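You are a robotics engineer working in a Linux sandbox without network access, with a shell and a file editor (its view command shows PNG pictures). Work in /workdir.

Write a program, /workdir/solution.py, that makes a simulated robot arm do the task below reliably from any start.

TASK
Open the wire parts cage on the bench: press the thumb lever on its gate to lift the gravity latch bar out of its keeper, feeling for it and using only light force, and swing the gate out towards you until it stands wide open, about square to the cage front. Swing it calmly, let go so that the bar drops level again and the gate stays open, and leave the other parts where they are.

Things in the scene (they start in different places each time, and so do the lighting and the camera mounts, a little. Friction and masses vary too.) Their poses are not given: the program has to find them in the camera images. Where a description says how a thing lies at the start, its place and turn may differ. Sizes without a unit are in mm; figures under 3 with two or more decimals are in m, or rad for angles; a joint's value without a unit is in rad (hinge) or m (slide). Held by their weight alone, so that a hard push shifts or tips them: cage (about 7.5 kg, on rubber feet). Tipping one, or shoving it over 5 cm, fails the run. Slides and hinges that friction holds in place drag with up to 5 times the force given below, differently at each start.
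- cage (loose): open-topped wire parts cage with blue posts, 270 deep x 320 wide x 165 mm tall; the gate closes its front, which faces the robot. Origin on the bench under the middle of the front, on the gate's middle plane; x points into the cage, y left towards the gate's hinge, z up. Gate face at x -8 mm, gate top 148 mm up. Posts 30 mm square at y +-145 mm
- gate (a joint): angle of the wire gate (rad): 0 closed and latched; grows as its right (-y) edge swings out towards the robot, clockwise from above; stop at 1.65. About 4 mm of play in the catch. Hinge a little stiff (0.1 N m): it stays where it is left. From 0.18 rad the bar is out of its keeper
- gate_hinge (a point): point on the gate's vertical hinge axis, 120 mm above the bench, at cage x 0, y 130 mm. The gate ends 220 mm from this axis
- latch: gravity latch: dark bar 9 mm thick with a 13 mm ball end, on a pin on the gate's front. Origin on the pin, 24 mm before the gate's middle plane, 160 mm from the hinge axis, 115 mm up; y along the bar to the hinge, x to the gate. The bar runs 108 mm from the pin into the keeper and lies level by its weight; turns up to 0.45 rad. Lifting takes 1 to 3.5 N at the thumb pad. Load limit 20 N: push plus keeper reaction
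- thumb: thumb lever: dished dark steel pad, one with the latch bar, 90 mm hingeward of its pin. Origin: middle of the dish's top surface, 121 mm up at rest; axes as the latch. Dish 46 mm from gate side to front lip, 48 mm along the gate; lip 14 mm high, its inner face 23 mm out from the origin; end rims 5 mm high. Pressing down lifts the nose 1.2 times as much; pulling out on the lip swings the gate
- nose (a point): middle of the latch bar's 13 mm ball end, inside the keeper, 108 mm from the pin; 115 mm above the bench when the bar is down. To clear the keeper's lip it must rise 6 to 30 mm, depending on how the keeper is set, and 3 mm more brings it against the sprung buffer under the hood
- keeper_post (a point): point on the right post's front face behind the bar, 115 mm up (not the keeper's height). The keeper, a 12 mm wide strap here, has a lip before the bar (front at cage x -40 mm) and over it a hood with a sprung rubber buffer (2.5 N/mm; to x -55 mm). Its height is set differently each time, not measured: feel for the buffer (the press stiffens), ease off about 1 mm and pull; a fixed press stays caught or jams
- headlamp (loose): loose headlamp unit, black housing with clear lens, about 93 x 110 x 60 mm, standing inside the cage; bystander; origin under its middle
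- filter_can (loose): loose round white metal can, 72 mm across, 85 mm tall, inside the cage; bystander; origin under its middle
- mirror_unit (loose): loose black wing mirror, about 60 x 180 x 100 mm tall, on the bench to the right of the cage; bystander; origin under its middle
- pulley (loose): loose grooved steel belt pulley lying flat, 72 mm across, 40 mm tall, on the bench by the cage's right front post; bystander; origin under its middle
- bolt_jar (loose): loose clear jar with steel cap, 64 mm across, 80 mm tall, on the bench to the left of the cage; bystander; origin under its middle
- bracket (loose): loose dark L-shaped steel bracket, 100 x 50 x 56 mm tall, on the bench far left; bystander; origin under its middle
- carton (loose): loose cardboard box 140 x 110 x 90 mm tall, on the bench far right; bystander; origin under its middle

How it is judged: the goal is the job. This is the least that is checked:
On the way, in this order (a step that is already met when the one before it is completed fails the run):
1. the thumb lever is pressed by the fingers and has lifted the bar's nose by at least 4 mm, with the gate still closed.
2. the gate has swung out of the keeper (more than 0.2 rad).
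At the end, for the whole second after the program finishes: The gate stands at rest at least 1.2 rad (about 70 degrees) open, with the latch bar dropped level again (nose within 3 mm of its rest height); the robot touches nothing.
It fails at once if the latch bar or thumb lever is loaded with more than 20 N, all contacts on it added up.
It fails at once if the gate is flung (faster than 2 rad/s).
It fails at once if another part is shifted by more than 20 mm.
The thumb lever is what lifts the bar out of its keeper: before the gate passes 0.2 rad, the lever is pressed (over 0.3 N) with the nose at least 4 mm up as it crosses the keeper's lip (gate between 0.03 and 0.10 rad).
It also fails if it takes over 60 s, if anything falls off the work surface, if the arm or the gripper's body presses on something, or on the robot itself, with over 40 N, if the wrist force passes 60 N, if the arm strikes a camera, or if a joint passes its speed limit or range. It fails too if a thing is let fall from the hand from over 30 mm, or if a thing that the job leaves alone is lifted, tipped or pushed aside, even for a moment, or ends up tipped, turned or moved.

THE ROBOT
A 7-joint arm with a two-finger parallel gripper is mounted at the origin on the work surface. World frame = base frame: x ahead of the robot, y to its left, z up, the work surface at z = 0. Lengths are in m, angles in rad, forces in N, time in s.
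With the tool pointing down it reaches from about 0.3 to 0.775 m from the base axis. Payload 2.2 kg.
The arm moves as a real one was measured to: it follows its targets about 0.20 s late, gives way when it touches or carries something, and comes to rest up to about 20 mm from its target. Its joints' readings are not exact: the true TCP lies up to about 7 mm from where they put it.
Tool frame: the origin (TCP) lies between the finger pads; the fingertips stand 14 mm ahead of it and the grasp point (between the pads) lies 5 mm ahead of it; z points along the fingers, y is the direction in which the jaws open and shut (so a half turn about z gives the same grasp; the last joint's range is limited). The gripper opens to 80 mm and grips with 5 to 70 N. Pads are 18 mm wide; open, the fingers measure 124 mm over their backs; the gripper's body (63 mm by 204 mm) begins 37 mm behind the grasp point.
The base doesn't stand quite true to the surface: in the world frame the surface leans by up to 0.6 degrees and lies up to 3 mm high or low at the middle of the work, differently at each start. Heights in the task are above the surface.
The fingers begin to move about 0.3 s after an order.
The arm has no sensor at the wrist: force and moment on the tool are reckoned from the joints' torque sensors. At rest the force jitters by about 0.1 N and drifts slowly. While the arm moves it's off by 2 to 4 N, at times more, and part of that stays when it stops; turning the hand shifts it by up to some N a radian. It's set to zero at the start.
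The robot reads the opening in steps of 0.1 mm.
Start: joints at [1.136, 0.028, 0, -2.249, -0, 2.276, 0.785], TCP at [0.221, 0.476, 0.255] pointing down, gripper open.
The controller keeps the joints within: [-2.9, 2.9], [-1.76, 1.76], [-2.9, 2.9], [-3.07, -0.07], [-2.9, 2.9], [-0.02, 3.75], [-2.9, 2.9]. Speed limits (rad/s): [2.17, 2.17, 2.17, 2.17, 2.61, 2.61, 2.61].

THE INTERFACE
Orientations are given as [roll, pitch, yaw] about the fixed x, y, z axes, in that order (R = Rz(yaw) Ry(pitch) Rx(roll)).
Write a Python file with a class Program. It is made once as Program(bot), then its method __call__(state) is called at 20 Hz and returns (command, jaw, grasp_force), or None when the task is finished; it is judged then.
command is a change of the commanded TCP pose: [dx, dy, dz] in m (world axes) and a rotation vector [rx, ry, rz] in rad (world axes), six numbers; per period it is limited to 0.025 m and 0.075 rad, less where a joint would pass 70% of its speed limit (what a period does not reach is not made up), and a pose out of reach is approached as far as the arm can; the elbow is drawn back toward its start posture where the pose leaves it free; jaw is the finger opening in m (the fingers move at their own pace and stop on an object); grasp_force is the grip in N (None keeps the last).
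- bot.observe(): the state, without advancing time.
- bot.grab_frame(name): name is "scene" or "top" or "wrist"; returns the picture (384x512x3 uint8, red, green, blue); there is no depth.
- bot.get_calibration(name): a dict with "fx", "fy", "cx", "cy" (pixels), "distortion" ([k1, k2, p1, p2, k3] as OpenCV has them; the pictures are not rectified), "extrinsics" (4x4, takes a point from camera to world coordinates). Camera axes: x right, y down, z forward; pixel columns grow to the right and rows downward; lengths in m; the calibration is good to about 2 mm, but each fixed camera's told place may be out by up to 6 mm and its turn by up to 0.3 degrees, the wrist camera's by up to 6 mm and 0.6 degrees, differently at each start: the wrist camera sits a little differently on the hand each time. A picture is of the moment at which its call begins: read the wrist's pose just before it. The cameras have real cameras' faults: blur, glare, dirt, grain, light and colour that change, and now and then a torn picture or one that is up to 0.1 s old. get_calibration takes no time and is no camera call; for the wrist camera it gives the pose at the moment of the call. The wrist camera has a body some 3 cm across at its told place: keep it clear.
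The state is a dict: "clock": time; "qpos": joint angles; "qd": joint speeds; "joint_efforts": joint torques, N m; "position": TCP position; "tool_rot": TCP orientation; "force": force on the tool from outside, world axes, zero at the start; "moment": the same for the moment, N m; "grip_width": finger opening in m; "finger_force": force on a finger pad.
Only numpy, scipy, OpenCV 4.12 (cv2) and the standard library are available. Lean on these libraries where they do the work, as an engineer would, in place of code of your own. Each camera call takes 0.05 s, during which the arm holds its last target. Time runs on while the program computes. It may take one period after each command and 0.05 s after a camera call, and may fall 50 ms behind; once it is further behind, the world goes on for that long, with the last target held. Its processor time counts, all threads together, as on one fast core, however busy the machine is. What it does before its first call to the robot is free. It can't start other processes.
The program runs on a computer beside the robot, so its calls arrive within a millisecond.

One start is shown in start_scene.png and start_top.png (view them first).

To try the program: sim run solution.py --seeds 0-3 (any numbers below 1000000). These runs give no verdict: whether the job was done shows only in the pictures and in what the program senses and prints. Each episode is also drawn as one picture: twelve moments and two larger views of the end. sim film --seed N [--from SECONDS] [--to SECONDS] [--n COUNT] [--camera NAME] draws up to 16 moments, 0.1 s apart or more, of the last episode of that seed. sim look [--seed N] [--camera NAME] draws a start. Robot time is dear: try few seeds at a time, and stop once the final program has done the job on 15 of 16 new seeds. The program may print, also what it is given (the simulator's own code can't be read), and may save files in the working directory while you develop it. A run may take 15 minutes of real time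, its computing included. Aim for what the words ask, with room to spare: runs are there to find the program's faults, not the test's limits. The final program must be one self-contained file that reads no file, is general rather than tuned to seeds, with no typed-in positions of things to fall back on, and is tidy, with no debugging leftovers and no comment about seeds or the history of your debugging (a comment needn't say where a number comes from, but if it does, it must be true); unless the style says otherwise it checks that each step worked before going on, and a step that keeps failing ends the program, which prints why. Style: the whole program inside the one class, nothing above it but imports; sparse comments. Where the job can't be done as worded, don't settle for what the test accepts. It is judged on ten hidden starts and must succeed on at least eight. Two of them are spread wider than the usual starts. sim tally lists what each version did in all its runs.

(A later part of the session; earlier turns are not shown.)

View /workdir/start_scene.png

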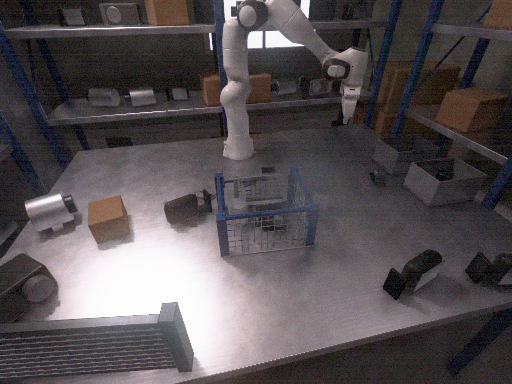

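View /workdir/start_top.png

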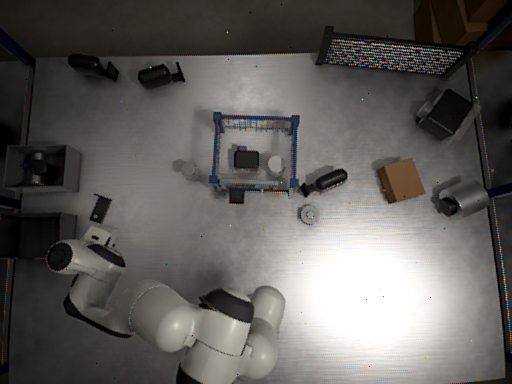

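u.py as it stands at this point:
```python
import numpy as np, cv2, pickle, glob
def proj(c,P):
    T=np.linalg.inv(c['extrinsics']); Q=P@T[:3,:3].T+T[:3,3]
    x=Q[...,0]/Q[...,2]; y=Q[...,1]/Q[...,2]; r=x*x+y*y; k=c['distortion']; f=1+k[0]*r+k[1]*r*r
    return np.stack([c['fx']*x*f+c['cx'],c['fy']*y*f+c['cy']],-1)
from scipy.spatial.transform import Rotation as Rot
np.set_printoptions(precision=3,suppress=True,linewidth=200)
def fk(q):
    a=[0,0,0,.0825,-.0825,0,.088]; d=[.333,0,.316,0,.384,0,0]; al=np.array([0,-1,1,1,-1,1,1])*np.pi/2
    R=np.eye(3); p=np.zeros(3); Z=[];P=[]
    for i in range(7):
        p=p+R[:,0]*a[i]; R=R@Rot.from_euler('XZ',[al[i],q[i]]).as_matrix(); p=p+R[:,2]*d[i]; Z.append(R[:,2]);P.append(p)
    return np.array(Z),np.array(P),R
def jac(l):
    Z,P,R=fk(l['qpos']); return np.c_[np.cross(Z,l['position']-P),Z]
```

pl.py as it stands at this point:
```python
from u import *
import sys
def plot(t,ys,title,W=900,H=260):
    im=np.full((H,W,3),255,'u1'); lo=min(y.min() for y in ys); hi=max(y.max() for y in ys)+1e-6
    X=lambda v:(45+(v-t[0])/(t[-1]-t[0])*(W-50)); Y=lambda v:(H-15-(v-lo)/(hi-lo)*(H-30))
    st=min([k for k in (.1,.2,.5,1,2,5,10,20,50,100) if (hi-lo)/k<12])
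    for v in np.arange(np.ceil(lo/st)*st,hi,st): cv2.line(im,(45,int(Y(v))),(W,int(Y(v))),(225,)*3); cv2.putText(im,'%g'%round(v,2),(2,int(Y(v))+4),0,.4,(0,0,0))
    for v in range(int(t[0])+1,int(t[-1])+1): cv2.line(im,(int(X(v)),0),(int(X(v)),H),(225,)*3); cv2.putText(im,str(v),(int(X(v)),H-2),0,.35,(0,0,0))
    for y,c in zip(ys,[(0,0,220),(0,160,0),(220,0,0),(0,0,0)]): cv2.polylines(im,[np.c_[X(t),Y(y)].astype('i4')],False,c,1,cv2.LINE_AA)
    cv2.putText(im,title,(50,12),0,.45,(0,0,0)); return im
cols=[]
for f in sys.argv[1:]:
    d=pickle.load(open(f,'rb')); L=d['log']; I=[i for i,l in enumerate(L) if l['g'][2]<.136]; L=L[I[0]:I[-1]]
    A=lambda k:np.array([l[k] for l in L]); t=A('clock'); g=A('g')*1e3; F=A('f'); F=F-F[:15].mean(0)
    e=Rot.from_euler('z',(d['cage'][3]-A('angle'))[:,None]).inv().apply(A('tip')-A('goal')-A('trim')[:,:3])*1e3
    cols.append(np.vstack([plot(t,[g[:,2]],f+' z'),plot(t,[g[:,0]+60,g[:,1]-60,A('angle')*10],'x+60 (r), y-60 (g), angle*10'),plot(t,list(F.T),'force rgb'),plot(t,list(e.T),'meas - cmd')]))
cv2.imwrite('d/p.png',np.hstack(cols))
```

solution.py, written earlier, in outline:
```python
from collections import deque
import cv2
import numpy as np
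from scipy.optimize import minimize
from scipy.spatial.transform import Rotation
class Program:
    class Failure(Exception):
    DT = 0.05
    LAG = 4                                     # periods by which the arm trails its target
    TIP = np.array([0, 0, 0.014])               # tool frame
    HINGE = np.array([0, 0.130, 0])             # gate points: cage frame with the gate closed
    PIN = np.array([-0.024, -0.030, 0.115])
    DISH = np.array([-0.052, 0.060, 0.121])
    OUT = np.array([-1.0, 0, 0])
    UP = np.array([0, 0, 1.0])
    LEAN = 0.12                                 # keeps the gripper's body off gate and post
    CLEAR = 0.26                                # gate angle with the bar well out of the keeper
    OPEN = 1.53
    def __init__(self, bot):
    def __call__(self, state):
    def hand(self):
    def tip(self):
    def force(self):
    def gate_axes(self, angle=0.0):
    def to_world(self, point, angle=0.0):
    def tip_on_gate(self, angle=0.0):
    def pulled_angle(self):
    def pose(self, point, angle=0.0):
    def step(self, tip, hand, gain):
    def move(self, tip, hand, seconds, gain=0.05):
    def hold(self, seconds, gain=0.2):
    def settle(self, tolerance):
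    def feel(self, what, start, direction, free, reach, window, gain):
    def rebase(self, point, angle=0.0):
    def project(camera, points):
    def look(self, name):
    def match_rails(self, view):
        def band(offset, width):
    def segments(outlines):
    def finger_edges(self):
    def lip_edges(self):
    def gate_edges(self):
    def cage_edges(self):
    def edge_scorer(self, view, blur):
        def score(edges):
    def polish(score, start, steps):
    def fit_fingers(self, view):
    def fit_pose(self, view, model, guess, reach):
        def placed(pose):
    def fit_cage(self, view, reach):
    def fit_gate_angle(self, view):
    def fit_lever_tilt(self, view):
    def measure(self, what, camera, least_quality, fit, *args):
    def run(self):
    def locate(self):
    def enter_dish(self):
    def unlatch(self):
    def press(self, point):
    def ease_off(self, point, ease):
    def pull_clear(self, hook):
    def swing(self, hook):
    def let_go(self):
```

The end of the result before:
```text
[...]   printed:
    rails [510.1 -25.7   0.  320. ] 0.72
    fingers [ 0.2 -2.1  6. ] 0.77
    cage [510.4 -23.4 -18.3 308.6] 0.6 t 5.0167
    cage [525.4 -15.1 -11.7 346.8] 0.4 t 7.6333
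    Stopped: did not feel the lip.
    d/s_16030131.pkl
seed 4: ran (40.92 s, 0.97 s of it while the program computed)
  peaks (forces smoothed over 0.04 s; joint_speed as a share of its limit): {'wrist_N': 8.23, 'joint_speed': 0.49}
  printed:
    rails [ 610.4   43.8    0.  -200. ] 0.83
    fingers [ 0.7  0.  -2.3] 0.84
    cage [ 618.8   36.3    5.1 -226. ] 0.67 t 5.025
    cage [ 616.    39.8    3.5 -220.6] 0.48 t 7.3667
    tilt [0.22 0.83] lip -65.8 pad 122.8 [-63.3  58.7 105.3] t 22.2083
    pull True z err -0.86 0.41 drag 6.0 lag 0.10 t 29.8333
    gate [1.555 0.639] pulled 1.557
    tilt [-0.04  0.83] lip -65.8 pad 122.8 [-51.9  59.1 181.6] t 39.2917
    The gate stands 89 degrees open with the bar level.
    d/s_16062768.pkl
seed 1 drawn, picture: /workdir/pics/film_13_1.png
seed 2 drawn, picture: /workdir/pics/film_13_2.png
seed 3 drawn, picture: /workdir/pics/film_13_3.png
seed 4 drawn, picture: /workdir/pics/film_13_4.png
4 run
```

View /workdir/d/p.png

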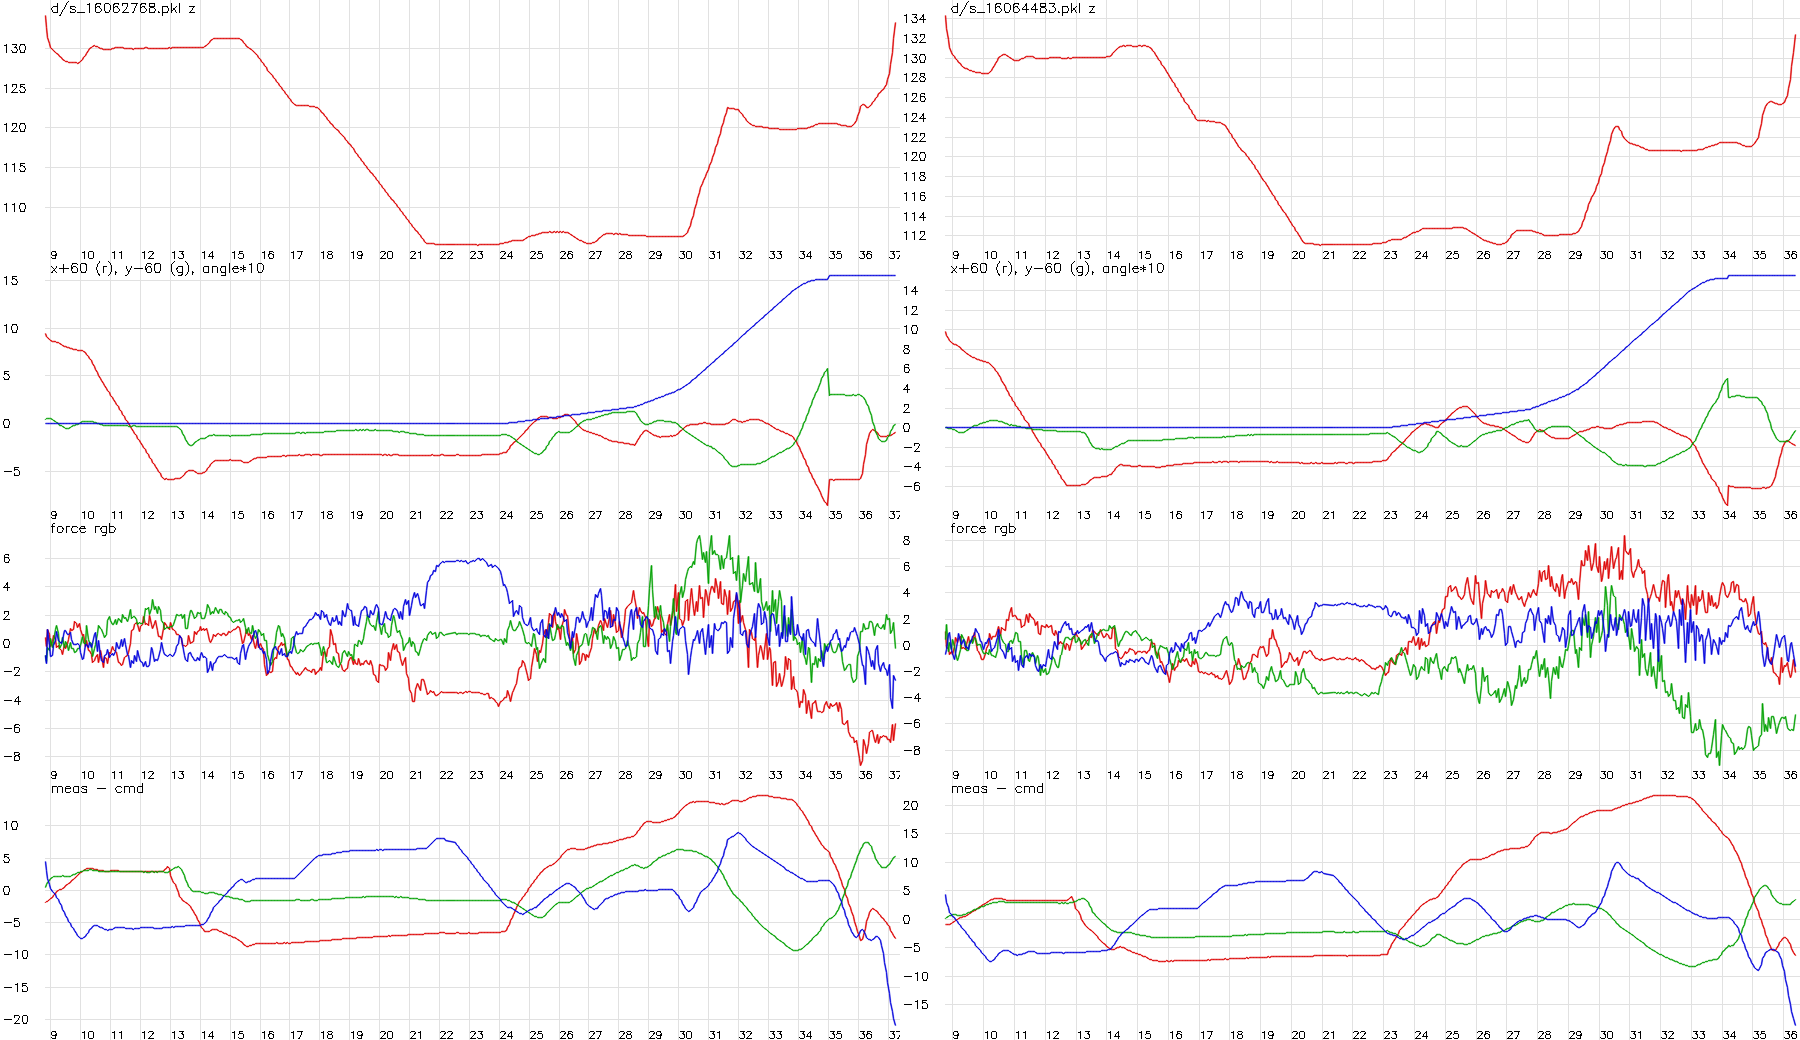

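```bash
cd /workdir; cat > ov.py <<'E'
from u import *
import sys
from solution import Program
out=[]
for f in sys.argv[1:]:
    d=pickle.load(open(f,'rb')); P=Program.__new__(Program); V=[(p[1],p[2].astype('f')) for p in d['pics']]
    P.cage,_=P.match_rails(V[0])
    for k in (2,3):
        _,c,im,st,_=d['pics'][k]; P.state=st
        P.cage,q2=P.fit_cage(V[k],.028 if k==2 else .01); print(P.cage*1e3,q2,st['qpos'],st['qd'])
        o=cv2.resize((255*(im[...,::-1]/im.max())**.7).astype('u1'),None,fx=2,fy=2,interpolation=cv2.INTER_CUBIC)
        for E in (P.cage[:3]+P.cage_edges()@P.gate_axes().as_matrix().T, st['position']+P.finger_edges()@P.hand().as_matrix().T):
            for a,b in (P.project(c,E)*2+.5).round().astype(int): cv2.line(o,a,b,(0,0,255),1)
        out.append(o[200:])
cv2.imwrite('d/m.png',np.vstack([np.hstack(out[i:i+2]) for i in range(0,len(out),2)]))
E
python3 ov.py d/s_16036802.pkl d/s_16030131.pkl; python3 pl.py d/s_16036802.pkl d/s_16030131.pkl
```

View /workdir/d/m.png

View /workdir/d/p.png

```text
[565.271 -40.979 -10.815  64.412] 0.5552569627761841 [ 0.37  -0.142 -0.427 -2.407 -0.073  2.378 -2.438] [-0.12   0.005  0.12  -0.001  0.028 -0.    -0.018]
[564.164 -46.65  -14.696  62.515] 0.33291515707969666 [ 0.217  0.139 -0.183 -2.439  0.058  2.682 -2.445] [-0.062 -0.001  0.064 -0.001  0.001  0.004  0.   ]
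[510.365 -23.433 -18.335 308.604] 0.6039372086524963 [ 0.41  -0.371 -0.503 -2.606 -0.196  2.363 -2.611] [-0.099  0.015  0.1    0.001  0.06   0.002 -0.044]
[525.449 -15.133 -11.716 346.819] 0.40458154678344727 [ 0.354 -0.007 -0.317 -2.655  0.064  2.757 -2.682] [-0.028 -0.01   0.035  0.001 -0.001 -0.     0.   ]
```

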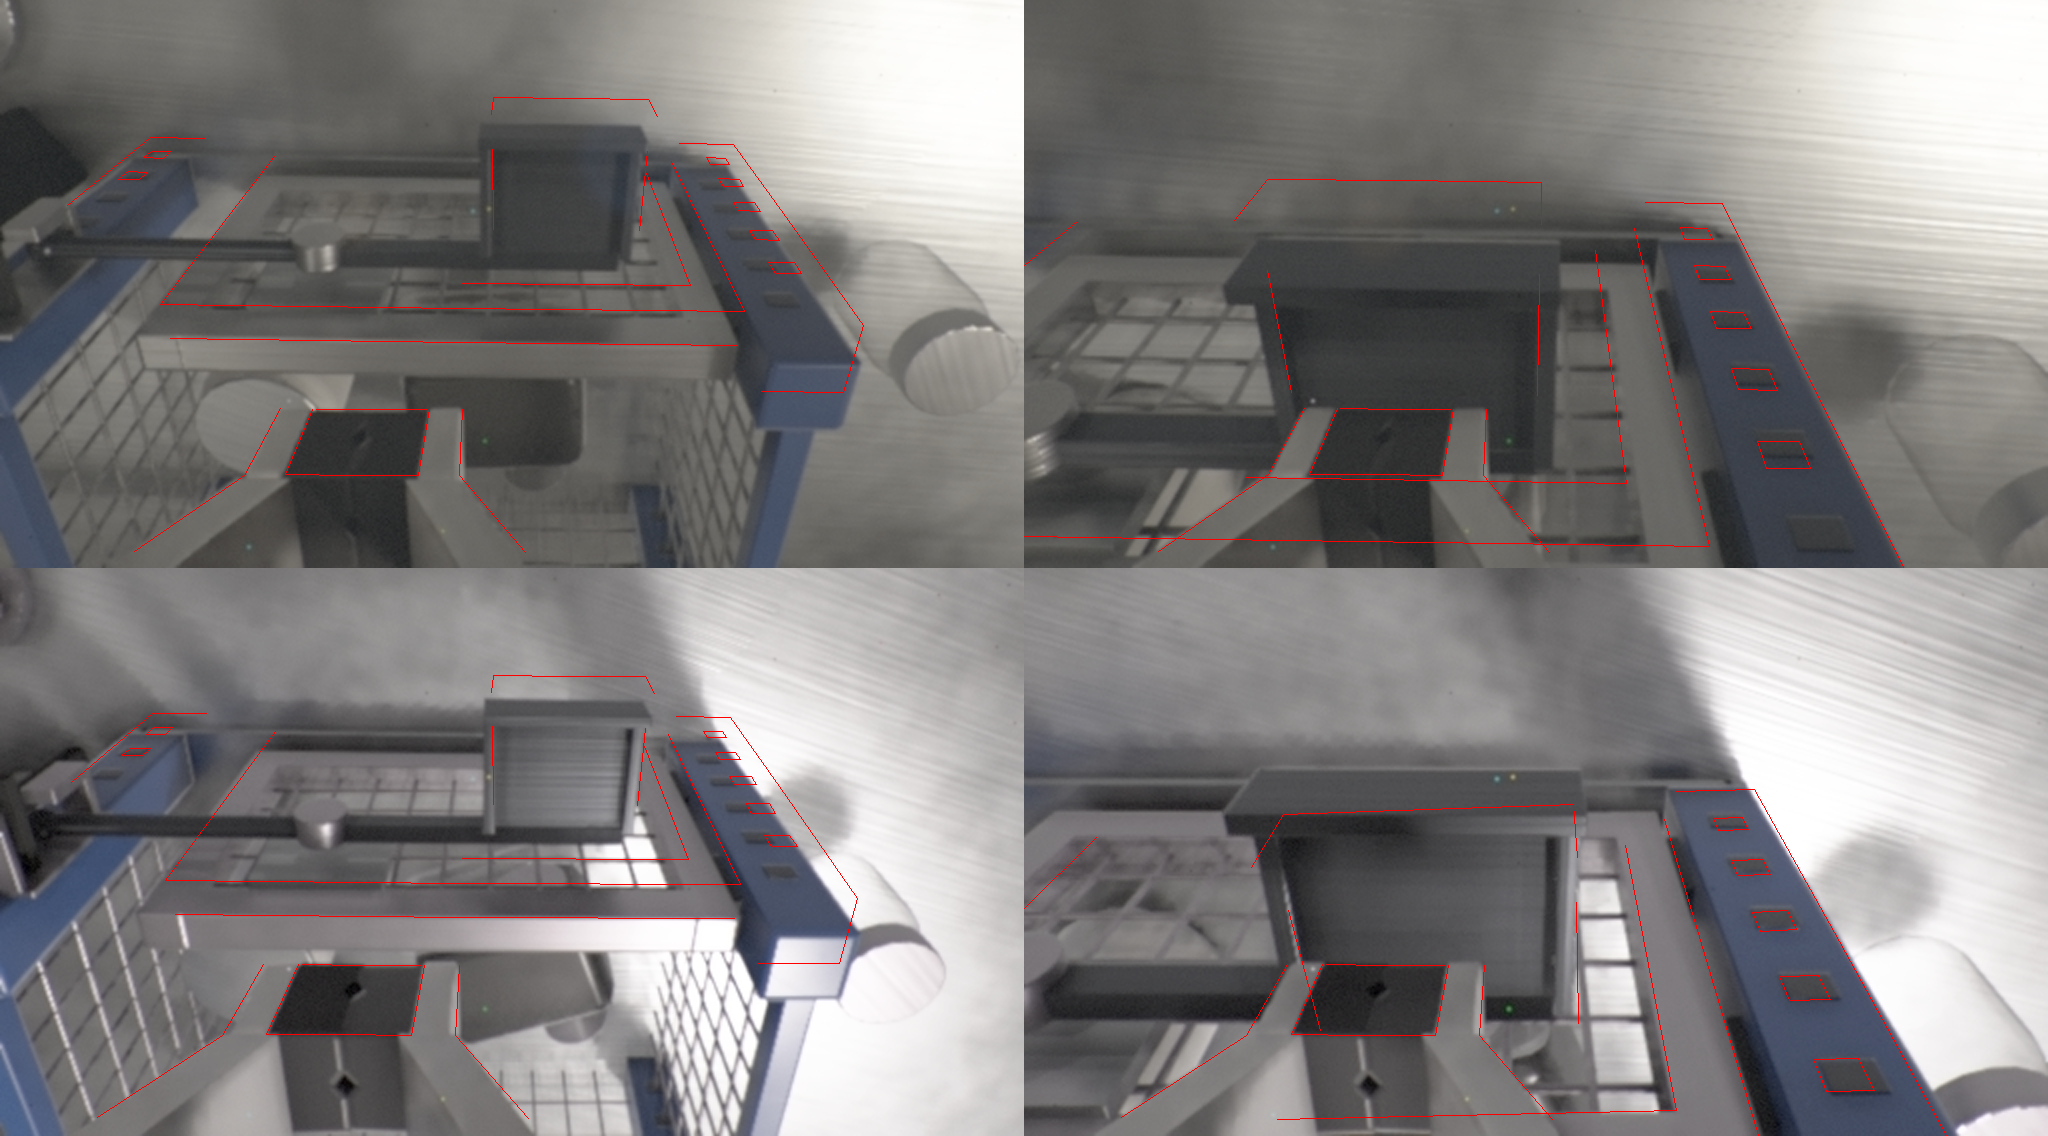

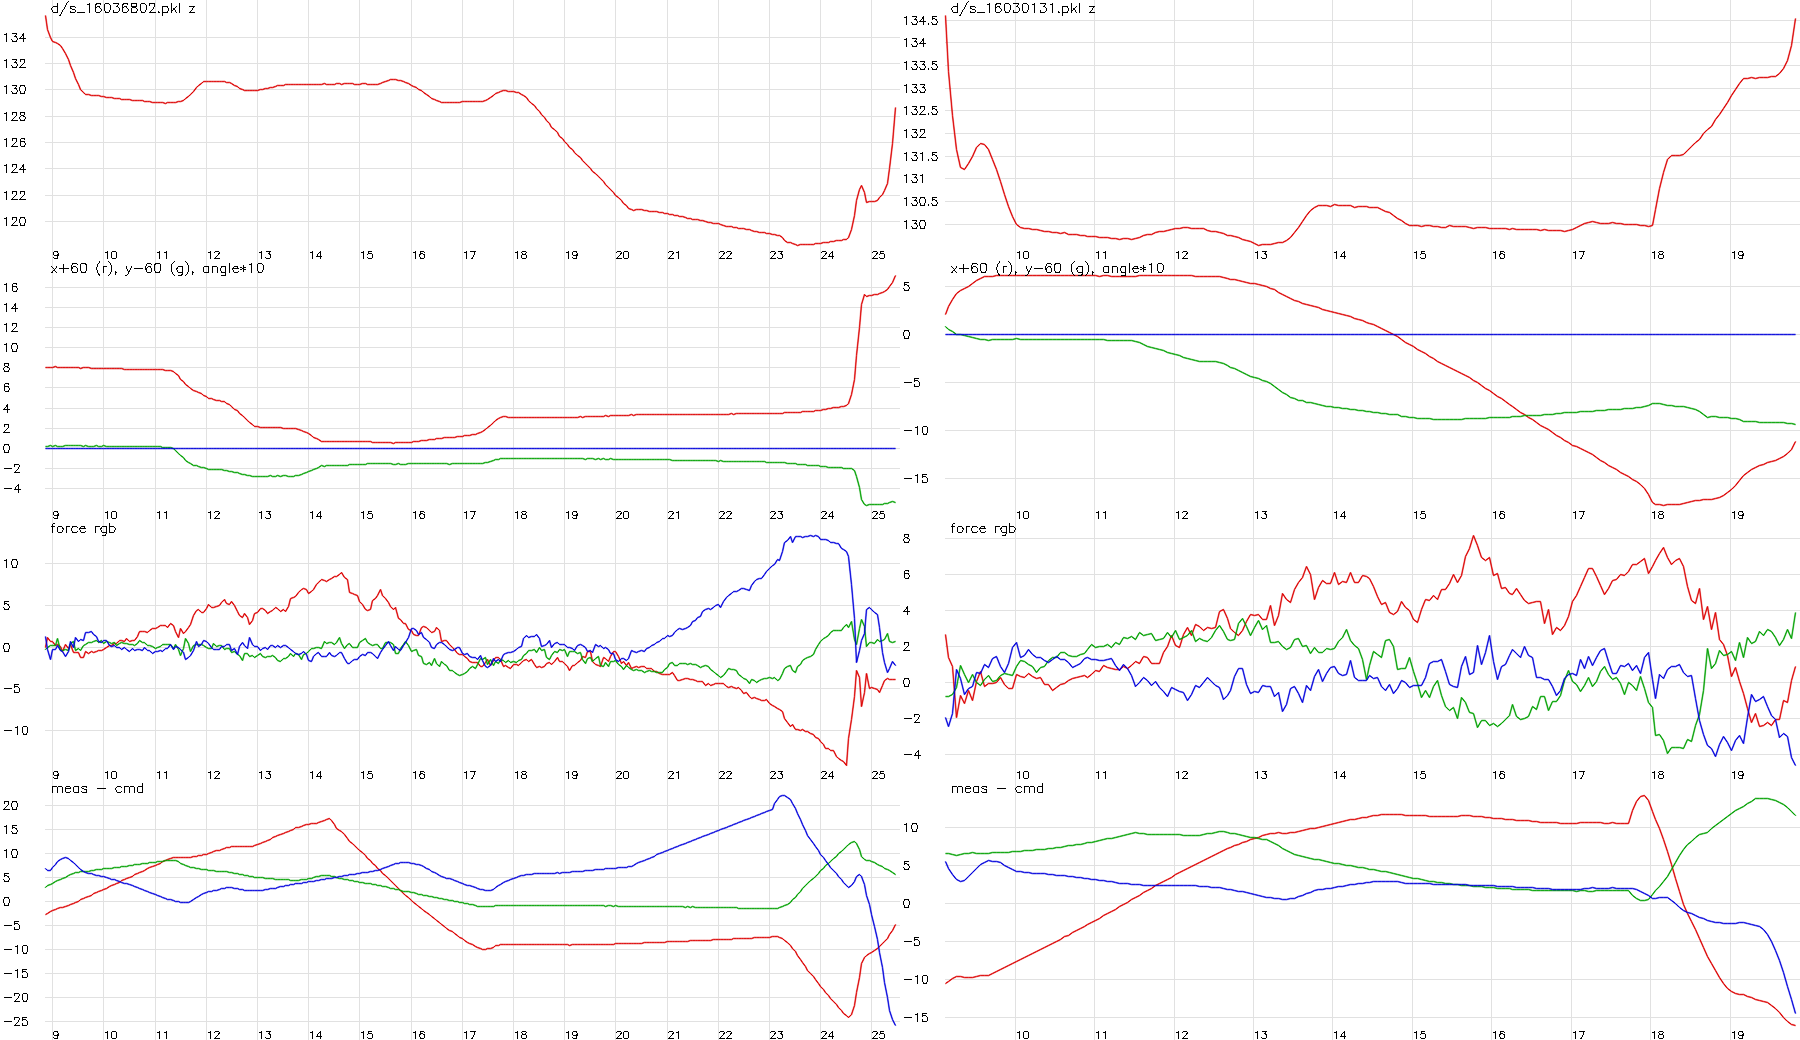

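```bash
cd /workdir; cat > t4.py <<'E'
from u import *
from solution import Program
for f in ['d/s_16036802.pkl','d/s_16030131.pkl']:
    d=pickle.load(open(f,'rb')); P=Program.__new__(Program); V=[(p[1],p[2].astype('f')) for p in d['pics']]
    c0,_=P.match_rails(V[0]); print(c0*1e3)
    for dy in (-.04,-.02,0,.02,.04):
        P.cage=c0+[.005,0,0,dy]; r=P.fit_cage(V[2],.02); P.cage=r[0]; r2=P.fit_cage(V[3],.01); print(dy,r[0]*1e3,r[1],r2[0]*1e3,r2[1])
E
python3 t4.py
```

```text
[576.384 -41.59    0.     80.   ]
-0.04 [571.807 -45.567   0.502  48.892] 0.612371027469635 [567.861 -44.03    1.688  42.669] 0.38246360421180725
-0.02 [573.474 -45.089   0.062  59.379] 0.5980481505393982 [567.835 -44.04    1.705  42.399] 0.3824961185455322
0 [572.123 -44.994   0.735  67.507] 0.5858767032623291 [567.812 -44.03    1.653  41.911] 0.382531076669693
0.02 [590.475 -22.689 -21.897  96.559] 0.5394935011863708 [596.025 -16.127 -24.432  77.643] 0.3299332559108734
0.04 [565.946 -44.626   1.911 107.943] 0.5314809679985046 [573.769 -42.172  -0.045  71.719] 0.370752215385437
[510.092 -25.748   0.    320.   ]
-0.04 [509.739 -18.355  -5.491 268.4  ] 0.6143597960472107 [513.075 -21.974  -8.21  275.275] 0.39914631843566895
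-0.02 [515.116 -26.934  -3.454 297.565] 0.6281213760375977 [512.045 -23.28   -4.871 290.774] 0.4071848392486572
0 [509.756 -25.647   3.669 312.487] 0.5913937091827393 [512.035 -23.292  -4.866 290.849] 0.40718865394592285
0.02 [512.569 -21.74   -1.488 319.219] 0.5956526398658752 [512.037 -23.287  -4.842 291.003] 0.40712428092956543
0.04 [512.733 -21.645  -1.759 318.755] 0.5951775312423706 [511.99  -23.307  -4.845 290.662] 0.40714114904403687
```

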